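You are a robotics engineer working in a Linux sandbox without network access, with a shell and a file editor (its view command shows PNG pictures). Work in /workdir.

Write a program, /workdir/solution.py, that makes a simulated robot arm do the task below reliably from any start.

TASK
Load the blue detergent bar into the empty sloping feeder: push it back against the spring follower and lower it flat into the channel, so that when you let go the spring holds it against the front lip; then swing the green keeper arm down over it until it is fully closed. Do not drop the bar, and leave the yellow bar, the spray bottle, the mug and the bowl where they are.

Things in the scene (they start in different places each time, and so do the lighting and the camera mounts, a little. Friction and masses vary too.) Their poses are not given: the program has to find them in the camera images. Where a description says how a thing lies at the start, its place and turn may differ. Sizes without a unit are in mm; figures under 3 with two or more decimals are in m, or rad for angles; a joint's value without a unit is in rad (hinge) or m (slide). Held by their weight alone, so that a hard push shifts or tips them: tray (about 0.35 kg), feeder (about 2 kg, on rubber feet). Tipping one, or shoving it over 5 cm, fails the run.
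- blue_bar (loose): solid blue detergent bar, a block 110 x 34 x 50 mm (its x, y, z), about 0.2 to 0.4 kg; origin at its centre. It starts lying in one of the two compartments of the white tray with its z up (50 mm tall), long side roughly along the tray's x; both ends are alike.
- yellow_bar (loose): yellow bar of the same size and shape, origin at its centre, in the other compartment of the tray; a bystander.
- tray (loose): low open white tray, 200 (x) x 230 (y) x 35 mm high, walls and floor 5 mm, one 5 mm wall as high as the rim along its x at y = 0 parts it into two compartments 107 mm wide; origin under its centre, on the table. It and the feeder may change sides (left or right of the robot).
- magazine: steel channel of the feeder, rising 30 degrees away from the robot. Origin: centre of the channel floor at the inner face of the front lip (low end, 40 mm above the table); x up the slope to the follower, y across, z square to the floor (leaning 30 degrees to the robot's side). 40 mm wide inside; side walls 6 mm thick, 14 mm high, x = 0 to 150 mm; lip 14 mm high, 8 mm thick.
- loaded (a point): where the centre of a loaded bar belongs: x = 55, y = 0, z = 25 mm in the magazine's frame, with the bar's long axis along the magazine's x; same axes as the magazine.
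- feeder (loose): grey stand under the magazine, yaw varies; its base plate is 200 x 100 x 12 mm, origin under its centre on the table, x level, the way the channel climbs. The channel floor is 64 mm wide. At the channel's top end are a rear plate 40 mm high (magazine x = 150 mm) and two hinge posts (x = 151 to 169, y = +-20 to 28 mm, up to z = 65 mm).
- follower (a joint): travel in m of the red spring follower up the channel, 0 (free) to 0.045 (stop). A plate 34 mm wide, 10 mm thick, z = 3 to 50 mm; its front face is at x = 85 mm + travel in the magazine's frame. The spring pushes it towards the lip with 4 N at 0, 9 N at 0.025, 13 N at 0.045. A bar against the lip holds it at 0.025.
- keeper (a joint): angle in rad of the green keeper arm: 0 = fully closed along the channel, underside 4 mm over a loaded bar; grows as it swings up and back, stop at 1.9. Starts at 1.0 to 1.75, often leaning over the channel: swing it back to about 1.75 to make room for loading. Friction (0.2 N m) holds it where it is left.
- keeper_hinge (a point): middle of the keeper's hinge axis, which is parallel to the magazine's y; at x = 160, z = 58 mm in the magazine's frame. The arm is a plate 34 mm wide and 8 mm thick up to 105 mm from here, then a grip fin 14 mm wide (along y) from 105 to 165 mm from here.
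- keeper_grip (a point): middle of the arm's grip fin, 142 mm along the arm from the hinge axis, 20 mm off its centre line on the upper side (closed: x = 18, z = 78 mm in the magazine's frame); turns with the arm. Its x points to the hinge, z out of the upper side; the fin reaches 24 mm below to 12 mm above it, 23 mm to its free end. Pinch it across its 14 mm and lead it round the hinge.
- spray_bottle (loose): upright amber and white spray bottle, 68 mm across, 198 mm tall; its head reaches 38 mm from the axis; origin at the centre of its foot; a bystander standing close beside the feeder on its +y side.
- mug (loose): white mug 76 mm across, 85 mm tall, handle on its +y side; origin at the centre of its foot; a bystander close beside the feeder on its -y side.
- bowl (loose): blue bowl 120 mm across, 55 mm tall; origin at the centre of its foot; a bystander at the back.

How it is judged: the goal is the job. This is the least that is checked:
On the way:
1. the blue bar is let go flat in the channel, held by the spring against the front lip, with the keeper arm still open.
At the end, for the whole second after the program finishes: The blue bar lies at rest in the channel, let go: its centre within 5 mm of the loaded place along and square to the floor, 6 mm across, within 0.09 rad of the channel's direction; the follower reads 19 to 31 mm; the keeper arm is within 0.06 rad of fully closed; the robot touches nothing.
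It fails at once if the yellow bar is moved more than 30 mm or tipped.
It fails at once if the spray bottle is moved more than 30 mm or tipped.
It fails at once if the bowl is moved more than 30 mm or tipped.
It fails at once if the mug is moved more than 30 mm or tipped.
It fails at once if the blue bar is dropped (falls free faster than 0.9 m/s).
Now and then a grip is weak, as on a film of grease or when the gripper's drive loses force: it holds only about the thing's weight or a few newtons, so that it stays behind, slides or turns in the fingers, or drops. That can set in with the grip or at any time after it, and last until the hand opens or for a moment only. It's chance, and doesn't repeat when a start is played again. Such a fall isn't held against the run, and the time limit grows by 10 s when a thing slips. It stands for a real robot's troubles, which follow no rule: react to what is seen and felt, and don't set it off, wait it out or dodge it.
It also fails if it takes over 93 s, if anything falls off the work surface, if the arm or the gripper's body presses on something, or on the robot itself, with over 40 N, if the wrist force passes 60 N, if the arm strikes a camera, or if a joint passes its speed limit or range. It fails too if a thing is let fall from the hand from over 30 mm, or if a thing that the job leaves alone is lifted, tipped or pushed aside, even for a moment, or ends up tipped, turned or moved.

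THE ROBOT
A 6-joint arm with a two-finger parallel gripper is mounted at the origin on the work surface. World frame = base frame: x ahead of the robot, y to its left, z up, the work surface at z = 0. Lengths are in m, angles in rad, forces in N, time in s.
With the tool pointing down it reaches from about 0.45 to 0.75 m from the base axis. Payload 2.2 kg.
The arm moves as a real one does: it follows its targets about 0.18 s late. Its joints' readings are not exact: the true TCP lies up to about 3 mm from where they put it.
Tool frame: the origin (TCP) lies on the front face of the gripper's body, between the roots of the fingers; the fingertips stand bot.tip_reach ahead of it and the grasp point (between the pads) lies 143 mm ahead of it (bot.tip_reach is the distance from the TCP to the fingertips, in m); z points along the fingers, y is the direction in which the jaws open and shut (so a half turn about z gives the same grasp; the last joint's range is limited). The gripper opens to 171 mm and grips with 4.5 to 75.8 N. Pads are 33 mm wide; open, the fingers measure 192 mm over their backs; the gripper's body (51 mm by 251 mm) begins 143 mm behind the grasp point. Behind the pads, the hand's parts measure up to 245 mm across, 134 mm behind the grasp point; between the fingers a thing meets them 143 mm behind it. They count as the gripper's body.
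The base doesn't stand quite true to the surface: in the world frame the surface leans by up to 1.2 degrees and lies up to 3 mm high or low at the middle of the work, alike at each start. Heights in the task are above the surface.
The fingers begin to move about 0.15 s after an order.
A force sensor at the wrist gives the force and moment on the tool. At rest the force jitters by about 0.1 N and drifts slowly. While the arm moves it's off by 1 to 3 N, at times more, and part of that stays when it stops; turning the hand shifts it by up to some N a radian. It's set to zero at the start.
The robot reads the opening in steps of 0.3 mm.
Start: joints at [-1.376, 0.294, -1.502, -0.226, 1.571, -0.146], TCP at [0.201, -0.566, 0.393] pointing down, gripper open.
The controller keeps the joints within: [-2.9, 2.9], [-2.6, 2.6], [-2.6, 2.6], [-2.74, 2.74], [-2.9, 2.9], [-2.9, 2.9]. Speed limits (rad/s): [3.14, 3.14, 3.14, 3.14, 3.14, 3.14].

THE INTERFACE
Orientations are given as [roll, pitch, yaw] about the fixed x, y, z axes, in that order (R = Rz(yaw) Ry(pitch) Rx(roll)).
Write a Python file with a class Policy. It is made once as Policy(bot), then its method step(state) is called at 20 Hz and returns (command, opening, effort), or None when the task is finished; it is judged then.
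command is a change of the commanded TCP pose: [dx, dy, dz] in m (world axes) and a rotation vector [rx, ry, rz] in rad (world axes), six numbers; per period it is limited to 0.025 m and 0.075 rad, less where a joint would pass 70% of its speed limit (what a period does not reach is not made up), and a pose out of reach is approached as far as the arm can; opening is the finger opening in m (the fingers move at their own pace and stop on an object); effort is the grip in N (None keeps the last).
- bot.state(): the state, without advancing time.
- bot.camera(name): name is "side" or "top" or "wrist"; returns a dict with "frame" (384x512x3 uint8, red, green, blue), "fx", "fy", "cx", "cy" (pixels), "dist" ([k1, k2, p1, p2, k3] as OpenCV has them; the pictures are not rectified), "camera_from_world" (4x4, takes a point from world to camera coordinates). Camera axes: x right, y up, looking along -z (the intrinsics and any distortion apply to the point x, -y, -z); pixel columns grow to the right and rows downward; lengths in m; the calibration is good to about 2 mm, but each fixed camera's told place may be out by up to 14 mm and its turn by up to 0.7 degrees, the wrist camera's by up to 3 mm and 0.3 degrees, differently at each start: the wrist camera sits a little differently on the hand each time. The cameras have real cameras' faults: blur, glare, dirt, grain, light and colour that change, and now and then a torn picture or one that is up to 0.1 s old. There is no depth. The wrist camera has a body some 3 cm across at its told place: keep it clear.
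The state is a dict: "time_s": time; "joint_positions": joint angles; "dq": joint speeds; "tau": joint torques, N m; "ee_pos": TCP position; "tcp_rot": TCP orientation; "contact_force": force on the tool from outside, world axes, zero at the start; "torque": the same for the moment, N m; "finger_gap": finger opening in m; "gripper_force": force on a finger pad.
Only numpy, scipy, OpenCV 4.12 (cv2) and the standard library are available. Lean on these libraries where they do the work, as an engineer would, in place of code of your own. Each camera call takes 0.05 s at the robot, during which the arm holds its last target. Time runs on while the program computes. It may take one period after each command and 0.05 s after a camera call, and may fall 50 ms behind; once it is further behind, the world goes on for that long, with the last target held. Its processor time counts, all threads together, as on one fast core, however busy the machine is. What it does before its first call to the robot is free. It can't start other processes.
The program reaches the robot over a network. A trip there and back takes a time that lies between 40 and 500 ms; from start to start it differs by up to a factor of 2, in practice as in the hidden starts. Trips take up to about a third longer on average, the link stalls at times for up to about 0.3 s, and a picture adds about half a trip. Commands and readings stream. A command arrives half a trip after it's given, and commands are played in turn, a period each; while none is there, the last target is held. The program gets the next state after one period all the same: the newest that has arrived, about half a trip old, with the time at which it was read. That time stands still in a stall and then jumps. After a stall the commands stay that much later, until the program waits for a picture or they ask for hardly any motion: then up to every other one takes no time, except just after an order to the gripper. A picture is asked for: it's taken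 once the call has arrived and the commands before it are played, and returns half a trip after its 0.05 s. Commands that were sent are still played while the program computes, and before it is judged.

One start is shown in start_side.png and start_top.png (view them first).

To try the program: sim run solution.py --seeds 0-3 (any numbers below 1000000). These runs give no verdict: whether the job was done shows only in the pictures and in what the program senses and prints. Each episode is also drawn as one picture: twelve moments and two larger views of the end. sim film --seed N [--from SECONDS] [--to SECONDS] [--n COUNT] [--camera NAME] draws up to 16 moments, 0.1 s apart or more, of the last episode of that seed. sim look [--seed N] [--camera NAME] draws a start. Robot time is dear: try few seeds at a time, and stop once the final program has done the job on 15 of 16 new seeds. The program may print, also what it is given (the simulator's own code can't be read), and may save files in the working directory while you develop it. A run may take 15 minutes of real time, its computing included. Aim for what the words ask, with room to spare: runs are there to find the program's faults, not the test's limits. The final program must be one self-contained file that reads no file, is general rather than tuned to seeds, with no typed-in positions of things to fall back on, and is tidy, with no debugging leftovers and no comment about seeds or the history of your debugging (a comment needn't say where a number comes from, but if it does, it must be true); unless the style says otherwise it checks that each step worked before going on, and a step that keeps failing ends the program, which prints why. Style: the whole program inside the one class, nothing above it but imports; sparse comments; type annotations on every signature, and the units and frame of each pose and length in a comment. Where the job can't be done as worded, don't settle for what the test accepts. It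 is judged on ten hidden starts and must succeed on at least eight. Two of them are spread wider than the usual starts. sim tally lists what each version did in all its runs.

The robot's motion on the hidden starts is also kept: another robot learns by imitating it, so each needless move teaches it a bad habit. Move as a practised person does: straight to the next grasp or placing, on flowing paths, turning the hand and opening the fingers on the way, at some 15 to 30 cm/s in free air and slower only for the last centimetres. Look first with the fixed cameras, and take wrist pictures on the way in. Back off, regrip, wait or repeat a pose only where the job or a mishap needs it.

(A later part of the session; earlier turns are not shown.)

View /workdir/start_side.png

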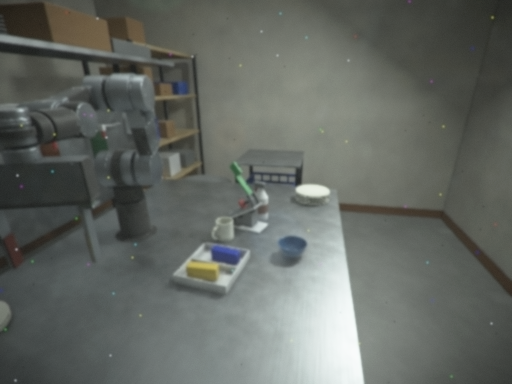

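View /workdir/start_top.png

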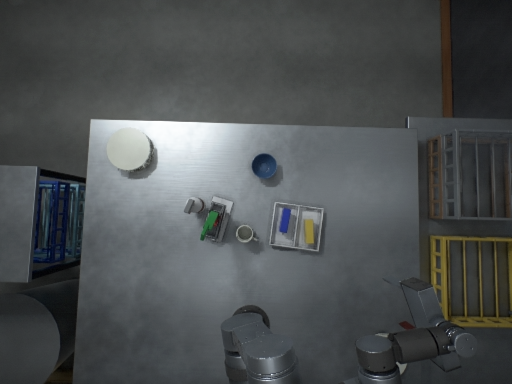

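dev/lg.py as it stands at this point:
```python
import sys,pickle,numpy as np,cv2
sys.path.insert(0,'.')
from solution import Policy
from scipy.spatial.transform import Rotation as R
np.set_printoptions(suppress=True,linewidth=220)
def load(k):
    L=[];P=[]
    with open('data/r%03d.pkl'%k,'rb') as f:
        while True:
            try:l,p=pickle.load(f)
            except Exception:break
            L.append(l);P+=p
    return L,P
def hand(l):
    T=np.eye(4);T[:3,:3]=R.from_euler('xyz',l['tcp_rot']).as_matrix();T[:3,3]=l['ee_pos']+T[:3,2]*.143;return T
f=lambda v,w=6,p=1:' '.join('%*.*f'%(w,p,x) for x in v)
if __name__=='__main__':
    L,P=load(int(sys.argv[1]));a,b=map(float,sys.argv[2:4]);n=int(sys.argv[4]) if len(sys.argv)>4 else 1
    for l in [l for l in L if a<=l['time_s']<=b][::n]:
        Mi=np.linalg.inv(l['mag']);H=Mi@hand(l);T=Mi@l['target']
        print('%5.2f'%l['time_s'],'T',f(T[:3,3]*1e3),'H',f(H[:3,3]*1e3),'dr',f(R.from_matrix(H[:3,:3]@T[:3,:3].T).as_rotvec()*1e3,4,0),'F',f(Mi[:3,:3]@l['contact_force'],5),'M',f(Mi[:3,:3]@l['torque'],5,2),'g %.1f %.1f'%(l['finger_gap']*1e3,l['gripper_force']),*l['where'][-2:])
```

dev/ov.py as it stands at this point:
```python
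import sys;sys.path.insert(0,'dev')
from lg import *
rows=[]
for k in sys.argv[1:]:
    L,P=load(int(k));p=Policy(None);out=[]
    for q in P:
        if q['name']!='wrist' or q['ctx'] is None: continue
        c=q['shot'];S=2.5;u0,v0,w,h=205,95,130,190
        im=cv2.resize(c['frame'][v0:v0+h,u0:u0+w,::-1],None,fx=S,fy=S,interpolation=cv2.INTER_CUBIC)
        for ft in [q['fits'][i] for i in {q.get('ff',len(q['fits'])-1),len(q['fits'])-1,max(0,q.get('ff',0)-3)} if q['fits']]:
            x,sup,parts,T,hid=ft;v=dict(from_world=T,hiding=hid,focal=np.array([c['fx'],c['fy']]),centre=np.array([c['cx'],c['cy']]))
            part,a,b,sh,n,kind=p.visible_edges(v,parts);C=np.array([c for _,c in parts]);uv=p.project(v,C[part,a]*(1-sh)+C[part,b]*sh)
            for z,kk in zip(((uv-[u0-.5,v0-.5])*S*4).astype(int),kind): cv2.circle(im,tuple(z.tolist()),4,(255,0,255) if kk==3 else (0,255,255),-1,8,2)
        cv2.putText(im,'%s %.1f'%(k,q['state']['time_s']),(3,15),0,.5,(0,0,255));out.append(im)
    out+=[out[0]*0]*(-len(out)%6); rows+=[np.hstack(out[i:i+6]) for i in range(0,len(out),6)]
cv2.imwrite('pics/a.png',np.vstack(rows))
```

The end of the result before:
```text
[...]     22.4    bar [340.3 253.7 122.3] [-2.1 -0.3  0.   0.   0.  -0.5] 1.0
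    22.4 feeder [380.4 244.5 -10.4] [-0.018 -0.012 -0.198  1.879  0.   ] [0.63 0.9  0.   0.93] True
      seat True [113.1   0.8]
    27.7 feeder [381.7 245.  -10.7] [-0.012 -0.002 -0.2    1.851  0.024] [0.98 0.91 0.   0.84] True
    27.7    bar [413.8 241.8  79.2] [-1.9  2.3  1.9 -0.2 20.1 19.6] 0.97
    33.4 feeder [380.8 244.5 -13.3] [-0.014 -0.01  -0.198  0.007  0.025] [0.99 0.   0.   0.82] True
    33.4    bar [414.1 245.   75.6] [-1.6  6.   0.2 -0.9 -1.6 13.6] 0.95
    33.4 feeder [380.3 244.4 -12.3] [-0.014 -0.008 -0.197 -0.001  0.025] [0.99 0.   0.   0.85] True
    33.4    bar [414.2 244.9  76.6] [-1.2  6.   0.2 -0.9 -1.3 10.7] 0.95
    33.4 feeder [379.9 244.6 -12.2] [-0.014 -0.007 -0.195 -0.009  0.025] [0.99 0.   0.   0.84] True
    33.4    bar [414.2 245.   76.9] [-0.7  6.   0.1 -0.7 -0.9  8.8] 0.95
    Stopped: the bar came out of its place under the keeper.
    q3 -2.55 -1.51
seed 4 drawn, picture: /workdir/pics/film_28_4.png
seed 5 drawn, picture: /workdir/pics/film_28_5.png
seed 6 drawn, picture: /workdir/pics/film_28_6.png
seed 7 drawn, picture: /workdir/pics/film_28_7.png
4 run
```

```bash
cd /workdir; cat > dev/pk.py <<'E'
import sys;sys.path.insert(0,'dev')
from lg import *
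import itertools
for k in sys.argv[1:]:
    L,P=load(int(k));o=[]
    for key,g in itertools.groupby(L,lambda l:[w for w in l['where'] if w.split(':')[0] not in('move','hold','grip','release')][-1].split(':')[0] if l['where'] else ''):
        g=list(g);F=np.array([l['mag'][:3,:3].T@l['contact_force'] for l in g]);n=np.linalg.norm(F,axis=1)
        if n.max()>6: o.append('%s@%.1f [%s] y%.0f'%(key,g[n.argmax()]['time_s'],f(F[n.argmax()],2,0),abs(F[:,1]).max()))
    print(k,' | '.join(o))
E
python3 dev/pk.py 3 4 5 6; python3 dev/lg.py 3 12.9 15.5 2;python3 dev/lg.py 6 10.8 12.3; python3 dev/lg.py 6 15.3 18.8 2; python3 dev/ov.py 3 4 6
```

View /workdir/pics/a.png

```text
3 swing@6.1 [-4 -1 10] y3 | carry@19.4 [-4  0 -4] y3 | push_in@24.6 [-13 -0  5] y1 | seat@25.4 [-14 -3 17] y3 | load@25.8 [-5  1  4] y2 | swing@32.2 [ 4 -9 27] y9 | close_keeper@32.4 [ 0 -10 15] y10
4 swing@5.4 [-8  4 11] y4 | push_in@18.4 [-12  0  6] y1 | seat@19.6 [-15  2 15] y2 | load@19.8 [-6  0  2] y1 | swing@26.3 [ 1  3 27] y3 | close_keeper@26.5 [ 1 -2 11] y3
5 swing@4.8 [-5  4 13] y5 | push_in@17.9 [-12  0  3] y1 | seat@18.7 [-15  3 24] y3 | load@19.0 [-3 -1  6] y1 | swing@25.2 [ 2  5 21] y5 | close_keeper@25.3 [ 3 -3  6] y3
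6 push_in@10.4 [-12  0  6] y2 | seat@11.7 [-16 -7 24] y7 | load@12.1 [-2  2  6] y2 | swing@18.1 [ 3 -13 28] y13 | close_keeper@18.3 [ 1 -0  8] y2
12.90 T  179.2 -562.1  -92.4 H  191.2 -561.3  -76.7 dr    2    3    1 F  -0.6   0.3   0.7 M  0.10 -0.18 -0.06 g 50.0 0.0 pick:133 move:415
12.99 T  178.1 -562.2  -93.8 H  186.2 -561.7  -83.0 dr    1    2   -0 F  -0.4   0.3  -0.1 M  0.11 -0.19 -0.04 g 50.0 0.0 pick:133 move:415
13.10 T  178.0 -562.2  -93.9 H  181.5 -561.9  -88.9 dr    1    1   -1 F  -0.4  -0.0   0.1 M  0.09 -0.19 -0.05 g 50.0 0.0 pick:133 move:415
13.20 T  178.0 -562.2  -93.9 H  179.0 -562.0  -92.1 dr    1    1   -0 F  -0.5  -0.1  -0.4 M  0.11 -0.20 -0.07 g 50.0 0.0 pick:137 grip:444
13.29 T  178.0 -562.2  -93.9 H  178.4 -562.2  -93.3 dr    0    0   -0 F   0.0  -0.0  -0.0 M  0.10 -0.19 -0.07 g 50.0 0.0 pick:137 grip:444
13.40 T  178.0 -562.2  -93.9 H  178.5 -562.4  -93.6 dr   -0   -1    0 F  -0.2  -0.1   0.3 M  0.11 -0.17 -0.07 g 48.6 0.0 pick:137 grip:444
13.49 T  178.0 -562.2  -93.9 H  178.3 -562.4  -93.7 dr   -0   -1    0 F   0.0   0.0   0.4 M  0.09 -0.18 -0.07 g 39.3 0.0 pick:137 grip:444
13.60 T  178.0 -562.2  -93.8 H  178.3 -562.0  -93.9 dr    0   -1    0 F   0.4   1.4   2.2 M  0.33  0.03 -0.31 g 33.8 50.0 carry:167 move:415
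13.69 T  179.4 -562.2  -91.6 H  178.2 -562.0  -93.9 dr    0   -1    0 F   0.6   2.0   4.0 M  0.47  0.30 -0.40 g 33.8 50.0 carry:167 move:415
13.80 T  183.7 -562.3  -84.4 H  178.2 -562.0  -94.1 dr    0   -1   -0 F   0.8   1.3   0.7 M  0.33 -0.30 -0.27 g 33.8 20.9 carry:167 move:415
13.90 T  191.0 -562.4  -72.2 H  177.9 -562.0  -93.8 dr    1    0    0 F   0.7  -0.2  -1.9 M  0.05 -0.69  0.02 g 33.8 19.8 carry:167 move:415
14.00 T  198.6 -561.5  -58.0 H  176.0 -561.1  -90.8 dr    3    8   -1 F  -3.0  -0.2  -3.3 M  0.04 -0.24  0.01 g 33.8 19.8 carry:167 move:415
14.10 T  201.8 -554.9  -44.3 H  181.9 -561.4  -82.3 dr    4    8    2 F  -2.2   0.6  -1.8 M  0.19 -0.14 -0.16 g 33.8 19.8 carry:167 move:415
14.19 T  198.1 -539.5  -31.7 H  190.0 -562.6  -71.4 dr    5    9    9 F  -0.6  -0.4  -1.0 M  0.13 -0.24 -0.08 g 33.1 19.5 carry:167 move:415
14.28 T  198.1 -539.5  -31.7 H  197.0 -562.0  -58.9 dr    1    5    9 F  -0.1  -0.8   0.4 M  0.00 -0.19  0.02 g 10.7 0.0 find_bar:234 release:459
14.38 T  198.1 -539.5  -31.7 H  201.7 -556.0  -45.1 dr   -3   -1    6 F   0.8  -0.6   0.4 M  0.01 -0.21  0.02 g 1.4 0.0 find_bar:234 release:459
14.49 T  198.1 -539.5  -31.7 H  201.8 -546.0  -34.6 dr   -3   -5    5 F  -0.7   1.1   1.5 M  0.21 -0.11 -0.13 g 1.0 0.0 find_bar:234 release:459
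14.60 T  198.1 -539.5  -31.7 H  199.9 -542.4  -31.9 dr   -2   -3    2 F  -0.5   0.6   0.3 M  0.12 -0.15 -0.08 g 11.0 0.0 find_bar:234 release:459
14.69 T  198.1 -539.5  -31.7 H  197.7 -540.7  -32.4 dr   -1    0    0 F  -0.5   0.1  -0.0 M  0.10 -0.15 -0.07 g 22.4 0.0 find_bar:234 release:459
14.80 T  198.5 -539.4  -31.2 H  197.1 -540.1  -32.5 dr   -0    1   -0 F  -0.1  -0.0   0.2 M  0.10 -0.17 -0.05 g 36.2 0.0 find_bar:236 move:415
14.90 T  200.7 -539.3  -28.2 H  197.4 -539.9  -32.3 dr   -0    1   -0 F   0.0  -0.1   0.2 M  0.10 -0.19 -0.06 g 47.3 0.0 find_bar:236 move:415
14.99 T  205.7 -539.0  -21.6 H  197.5 -539.7  -32.0 dr    0    1   -0 F  -0.2  -0.3   0.1 M  0.08 -0.18 -0.07 g 49.7 0.0 find_bar:236 move:415
15.10 T  212.6 -538.7  -12.6 H  197.0 -538.9  -31.1 dr    1    3   -1 F  -0.4   0.2  -0.1 M  0.10 -0.16 -0.06 g 50.0 0.0 find_bar:236 move:415
15.20 T  219.9 -538.3   -3.1 H  199.5 -538.6  -27.5 dr    2    4   -1 F  -0.5   0.0  -0.8 M  0.08 -0.17 -0.06 g 50.0 0.0 find_bar:236 move:415
15.30 T  227.2 -537.9    6.4 H  205.9 -538.8  -20.5 dr    1    2   -0 F   0.5  -0.2   0.1 M  0.09 -0.17 -0.05 g 50.0 0.0 find_bar:236 move:415
15.40 T  234.4 -537.5   15.9 H  213.6 -539.1  -12.4 dr   -1   -3    1 F   0.8   0.5   1.0 M  0.09 -0.20 -0.05 g 50.0 0.0 find_bar:236 move:415
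15.48 T  240.8 -537.1   24.3 H  216.7 -538.6   -7.1 dr   -0   -1    0 F  -0.7   0.2  -0.3 M  0.08 -0.17 -0.04 g 50.0 0.0 find_bar:236 move:415
10.84 T   64.3    0.5   42.4 H   59.4    2.7   47.4 dr    5   11    4 F -11.3  -0.1   4.6 M  0.02  3.60 -0.06 g 33.8 50.0 push_in:192 move:415
10.89 T   64.3    0.5   42.3 H   59.3    2.7   46.0 dr    5   11    4 F -11.3  -0.5   4.5 M  0.02  3.58 -0.06 g 33.8 50.0 seat:214 move:415
10.93 T   64.3    0.5   42.0 H   59.3    2.6   45.0 dr    5   10    4 F -11.3  -0.3   4.6 M  0.02  3.59 -0.05 g 33.8 50.0 seat:214 move:415
10.99 T   64.3    0.5   41.6 H   59.3    2.6   43.8 dr    5   10    4 F -11.1  -0.2   4.4 M  0.04  3.59 -0.06 g 33.8 50.0 seat:214 move:415
11.03 T   64.3    0.5   41.2 H   59.3    2.6   43.2 dr    5   10    4 F -11.1  -0.1   4.9 M  0.06  3.60 -0.05 g 33.8 50.0 seat:214 move:415
11.08 T   64.3    0.5   40.8 H   59.3    2.6   42.7 dr    5   10    4 F -11.0  -0.1   4.6 M  0.02  3.66 -0.07 g 33.8 50.0 seat:214 move:415
11.13 T   64.3    0.5   40.4 H   59.3    2.6   42.3 dr    5   10    4 F -11.5  -0.4   4.8 M -0.02  3.72 -0.06 g 33.8 50.0 seat:214 move:415
11.18 T   64.3    0.5   40.0 H   59.3    2.6   42.1 dr    5   10    4 F -11.8  -0.4   4.9 M -0.06  3.77 -0.08 g 33.8 50.0 seat:214 move:415
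11.23 T   64.3    0.5   39.6 H   59.4    2.6   41.8 dr    5    9    4 F -11.5  -0.6   4.9 M -0.06  3.78 -0.07 g 33.8 50.0 seat:214 move:415
11.28 T   64.3    0.5   39.2 H   59.4    2.6   41.5 dr    5    9    4 F -11.9  -0.4   4.9 M -0.05  3.79 -0.06 g 33.8 50.0 seat:214 move:415
11.34 T   64.3    0.5   38.8 H   59.5    2.6   41.1 dr    5    9    4 F -12.0  -0.8   6.2 M -0.14  3.91 -0.08 g 33.8 50.0 seat:214 move:415
11.38 T   64.2    0.5   38.8 H   59.5    2.7   40.9 dr    5    9    3 F -13.3  -2.0  10.0 M -0.55  4.28 -0.07 g 33.8 50.0 seat:218 move:415
11.43 T   63.5    0.5   38.8 H   59.5    2.7   40.7 dr    6    8    3 F -14.9  -4.0  15.4 M -1.09  4.75 -0.08 g 33.8 50.0 seat:218 move:415
11.49 T   62.2    0.5   38.8 H   59.5    2.8   40.6 dr    6    8    3 F -16.7  -5.8  21.0 M -1.72  5.28 -0.10 g 33.8 50.0 seat:218 move:415
11.54 T   60.3    0.5   38.8 H   59.6    2.8   40.4 dr    6    7    3 F -16.1  -6.3  21.4 M -1.77  5.11 -0.10 g 33.8 50.0 seat:218 move:415
11.59 T   58.5    0.5   38.8 H   60.1    2.9   40.1 dr    6    6    3 F -14.4  -4.8  20.0 M -1.47  4.83 -0.04 g 33.8 50.0 seat:218 move:415
11.63 T   57.2    0.5   38.8 H   60.2    3.0   40.0 dr    7    6    3 F -14.8  -5.3  21.3 M -1.66  4.89 -0.05 g 33.8 50.0 seat:218 move:415
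11.68 T   56.5    0.5   38.8 H   60.2    3.0   39.9 dr    7    5    3 F -15.6  -6.6  23.7 M -1.94  5.05 -0.05 g 33.8 50.0 seat:218 move:415
11.74 T   56.3    0.5   38.8 H   60.2    3.1   39.9 dr    7    4    2 F -15.8  -7.1  23.6 M -2.13  5.11 -0.05 g 33.8 50.0 seat:218 move:415
11.77 T   56.3    0.5   38.8 H   60.1    3.1   39.9 dr    7    4    2 F -14.6  -6.3  21.7 M -1.89  4.75 -0.01 g 33.8 50.0 seat:218 move:415
11.84 T   56.3    0.5   38.8 H   60.0    3.0   39.9 dr    7    1    1 F  -8.3  -2.8  12.9 M -0.75  3.11  0.07 g 33.8 50.0 seat:219 hold:426
11.88 T   56.3    0.5   38.8 H   59.8    3.0   39.9 dr    6   -1    1 F  -5.2  -0.9   8.5 M -0.16  2.22  0.12 g 33.8 50.0 seat:219 hold:426
11.94 T   56.3    0.5   38.8 H   59.6    3.0   39.9 dr    6   -3    0 F  -2.5   0.8   5.0 M  0.29  1.48  0.12 g 33.8 50.0 load:151 release:459
11.99 T   56.3    0.5   38.8 H   59.1    3.0   39.9 dr    6   -3   -0 F  -2.5   0.9   5.3 M  0.31  1.44  0.08 g 33.8 50.0 load:151 release:459
12.03 T   56.3    0.5   38.8 H   58.7    3.0   39.9 dr    6   -3   -0 F  -2.4   0.7   5.4 M  0.32  1.44  0.10 g 33.8 50.0 load:151 release:459
12.08 T   56.3    0.5   38.8 H   58.4    3.0   39.9 dr    6   -3   -1 F  -2.3   1.4   5.1 M  0.46  1.38  0.10 g 33.8 50.0 load:151 release:459
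12.14 T   56.3    0.5   38.8 H   58.0    2.9   39.9 dr    6   -3   -1 F  -2.2   2.1   6.1 M  0.71  1.33  0.13 g 33.8 50.0 load:151 release:459
12.18 T   56.3    0.5   38.8 H   57.9    2.1   39.5 dr    4   -3   -1 F  -0.3   0.9   0.6 M  0.46  0.83 -0.02 g 35.2 0.8 load:151 release:459
12.24 T   56.4    0.5   38.9 H   58.2    0.4   38.9 dr   -1   -4   -2 F   0.6  -1.3  -0.4 M -0.09  0.72 -0.01 g 40.7 0.0 load:152 move:415
12.29 T   56.4    0.5   39.4 H   57.6    0.7   38.9 dr   -0   -3   -1 F  -0.8   0.2   0.6 M  0.09  0.86 -0.01 g 46.2 0.0 load:152 move:415
15.42 T  193.7   -0.0  197.5 H  192.9    0.6  197.6 dr    2    0    1 F   0.0   1.1  -0.7 M  0.49  0.27  0.01 g 14.1 10.0 swing:116 grip:444
15.52 T  192.8    0.1  197.7 H  192.9    0.6  197.6 dr    2    1    1 F  -0.5   1.0  -0.1 M  0.48  0.37  0.01 g 14.1 10.0 swing:119 move:415
15.62 T  188.0    0.1  198.5 H  192.9    0.6  197.6 dr    2    1    1 F  -0.7   1.3   0.2 M  0.49  0.50  0.03 g 14.1 10.0 swing:119 move:415
15.72 T  177.0    0.2  199.9 H  192.9    0.5  197.6 dr    2    1    0 F  -0.8   1.2   0.5 M  0.53  0.57  0.01 g 14.1 10.0 swing:119 move:415
15.81 T  162.0    0.3  200.8 H  192.7    0.4  197.7 dr    1   -0   -1 F   2.2   2.8  -0.5 M  1.00 -0.17 -0.11 g 14.1 10.0 swing:119 move:415
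15.92 T  146.1    0.4  200.1 H  188.1    0.4  198.7 dr    1   -3   -2 F   3.1   2.9   0.7 M  1.14 -0.58 -0.15 g 14.1 10.0 swing:119 move:415
16.02 T  130.4    0.5  197.6 H  176.8    0.4  200.3 dr    1   -3   -2 F   3.3   2.0   2.2 M  0.86 -0.43 -0.05 g 14.1 10.0 swing:119 move:415
16.12 T  115.0    0.6  193.5 H  163.0    0.4  201.0 dr    1   -4   -1 F   3.6   0.6   2.6 M  0.61 -0.34  0.05 g 14.1 10.0 swing:119 move:415
16.22 T  100.2    0.6  187.7 H  149.2    0.3  200.3 dr    0   -4   -1 F   2.5   0.2   2.3 M  0.47 -0.24  0.09 g 14.1 10.0 swing:119 move:415
16.32 T   86.2    0.6  180.2 H  133.7    0.3  198.0 dr   -0   -4   -0 F   2.3  -0.3   2.3 M  0.28 -0.17  0.16 g 14.1 10.0 swing:119 move:415
16.43 T   73.0    0.6  171.2 H  117.2    0.2  193.5 dr   -0   -4    0 F   2.3  -0.7   2.0 M  0.17 -0.14  0.18 g 14.1 10.0 swing:119 move:415
16.52 T   61.0    0.6  160.9 H  103.8    0.2  188.2 dr   -1   -4    0 F   1.8  -0.6   1.8 M  0.14 -0.16  0.21 g 14.1 10.0 swing:119 move:415
16.62 T   50.1    0.5  149.2 H   89.4    0.1  180.9 dr   -0   -6   -0 F   1.5  -1.7   2.3 M -0.12 -0.07  0.32 g 14.1 10.0 swing:119 move:415
16.72 T   40.7    0.5  136.4 H   77.2    0.1  172.7 dr   -0   -6   -0 F   1.3  -1.7   2.1 M -0.18 -0.01  0.34 g 14.1 10.0 swing:119 move:415
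16.82 T   32.7    0.4  122.7 H   65.0    0.1  162.4 dr   -1   -6    0 F   0.7  -2.4   3.0 M -0.29  0.08  0.36 g 14.1 10.0 swing:119 move:415
16.92 T   26.5    0.3  109.0 H   54.1    0.1  150.8 dr   -1   -6    0 F   1.0  -3.1   1.9 M -0.38  0.07  0.38 g 14.1 10.0 swing:119 move:415
17.02 T   22.5    0.2   97.9 H   44.6    0.0  138.1 dr   -1   -5    0 F   1.5  -2.3   2.8 M -0.43  0.10  0.40 g 14.1 10.0 swing:119 move:415
17.12 T   20.3    0.1   90.3 H   36.0    0.0  123.6 dr   -2   -6    0 F   2.3  -3.3   1.4 M -0.38 -0.13  0.38 g 14.1 10.0 swing:119 move:415
17.23 T   19.1    0.0   85.0 H   29.9    0.0  110.6 dr   -2   -6    0 F   2.8  -1.9   0.5 M -0.15 -0.40  0.30 g 14.1 10.0 swing:119 move:415
17.32 T   18.3   -0.0   80.1 H   26.2   -0.0  100.7 dr   -3   -6    0 F   2.9  -1.4   1.7 M  0.08 -0.52  0.23 g 14.1 10.0 swing:119 move:415
17.43 T   17.6   -0.0   75.5 H   23.6   -0.0   92.1 dr   -2   -6    0 F   2.9  -1.0   1.5 M  0.06 -0.48  0.24 g 14.1 10.0 swing:119 move:415
17.52 T   17.2   -0.1   72.2 H   22.2    0.0   86.7 dr   -2   -7   -0 F   3.2  -1.8   1.7 M -0.11 -0.43  0.29 g 14.1 10.0 swing:119 move:415
17.62 T   17.0   -0.1   70.7 H   21.1    0.0   81.5 dr   -1   -6   -0 F   3.6  -1.9   1.8 M -0.18 -0.71  0.31 g 14.1 10.0 swing:119 move:415
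17.72 T   17.0   -0.2   70.4 H   20.1    0.1   76.8 dr   -1   -6   -1 F   5.4  -1.6   1.0 M -0.07 -1.10  0.29 g 14.1 10.0 swing:119 move:415
17.82 T   17.0   -0.2   70.4 H   19.4    0.2   73.5 dr    0   -6   -1 F   4.4  -6.4  14.0 M -1.52  0.31  0.78 g 14.1 10.0 swing:122 hold:426
17.93 T   17.0   -0.2   70.4 H   19.1    0.3   72.2 dr    1   -6   -0 F   3.8 -10.6  23.3 M -2.57  1.43  1.12 g 14.1 14.9 swing:123 release:459
18.02 T   17.0   -0.2   70.4 H   19.0    0.3   71.8 dr    1   -6   -0 F   3.1 -11.3  25.7 M -2.88  1.82  1.20 g 14.1 16.0 swing:123 release:459
18.12 T   17.0   -0.2   70.4 H   18.9    0.4   71.7 dr    1   -6   -0 F   2.6 -12.6  27.8 M -3.18  2.13  1.29 g 14.1 16.3 swing:123 release:459
18.22 T   17.0   -0.2   70.4 H   18.4    1.3   71.6 dr    4   -4   -2 F   3.3  -1.2   9.3 M -0.21  0.19  0.09 g 17.6 4.5 swing:123 release:459
18.32 T   17.5   -0.2   71.4 H   16.5    1.3   71.2 dr    4    1   -2 F   0.2  -1.5   5.6 M -0.37  0.63  0.12 g 29.0 2.5 close_keeper:102 move:415
18.43 T   20.3   -0.2   76.8 H   15.1    0.4   70.4 dr    2    3   -1 F  -0.6  -0.3   0.2 M  0.05  0.45 -0.01 g 38.6 0.0 close_keeper:102 move:415
18.52 T   26.5   -0.1   88.8 H   15.4    0.1   70.3 dr    0    3   -0 F   0.4  -0.2  -0.1 M  0.05  0.35 -0.02 g 39.7 0.0 close_keeper:102 move:415
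18.62 T   35.1   -0.1  105.2 H   14.7   -1.4   71.1 dr   -3    6    2 F  -1.2  -0.3  -0.6 M  0.02  0.42 -0.00 g 40.0 0.0 close_keeper:102 move:415
18.72 T   43.6   -0.1  121.6 H   17.6   -1.8   76.3 dr   -4    6    2 F  -0.4  -0.3  -1.0 M  0.04  0.37 -0.02 g 40.0 0.0 close_keeper:102 move:415
```

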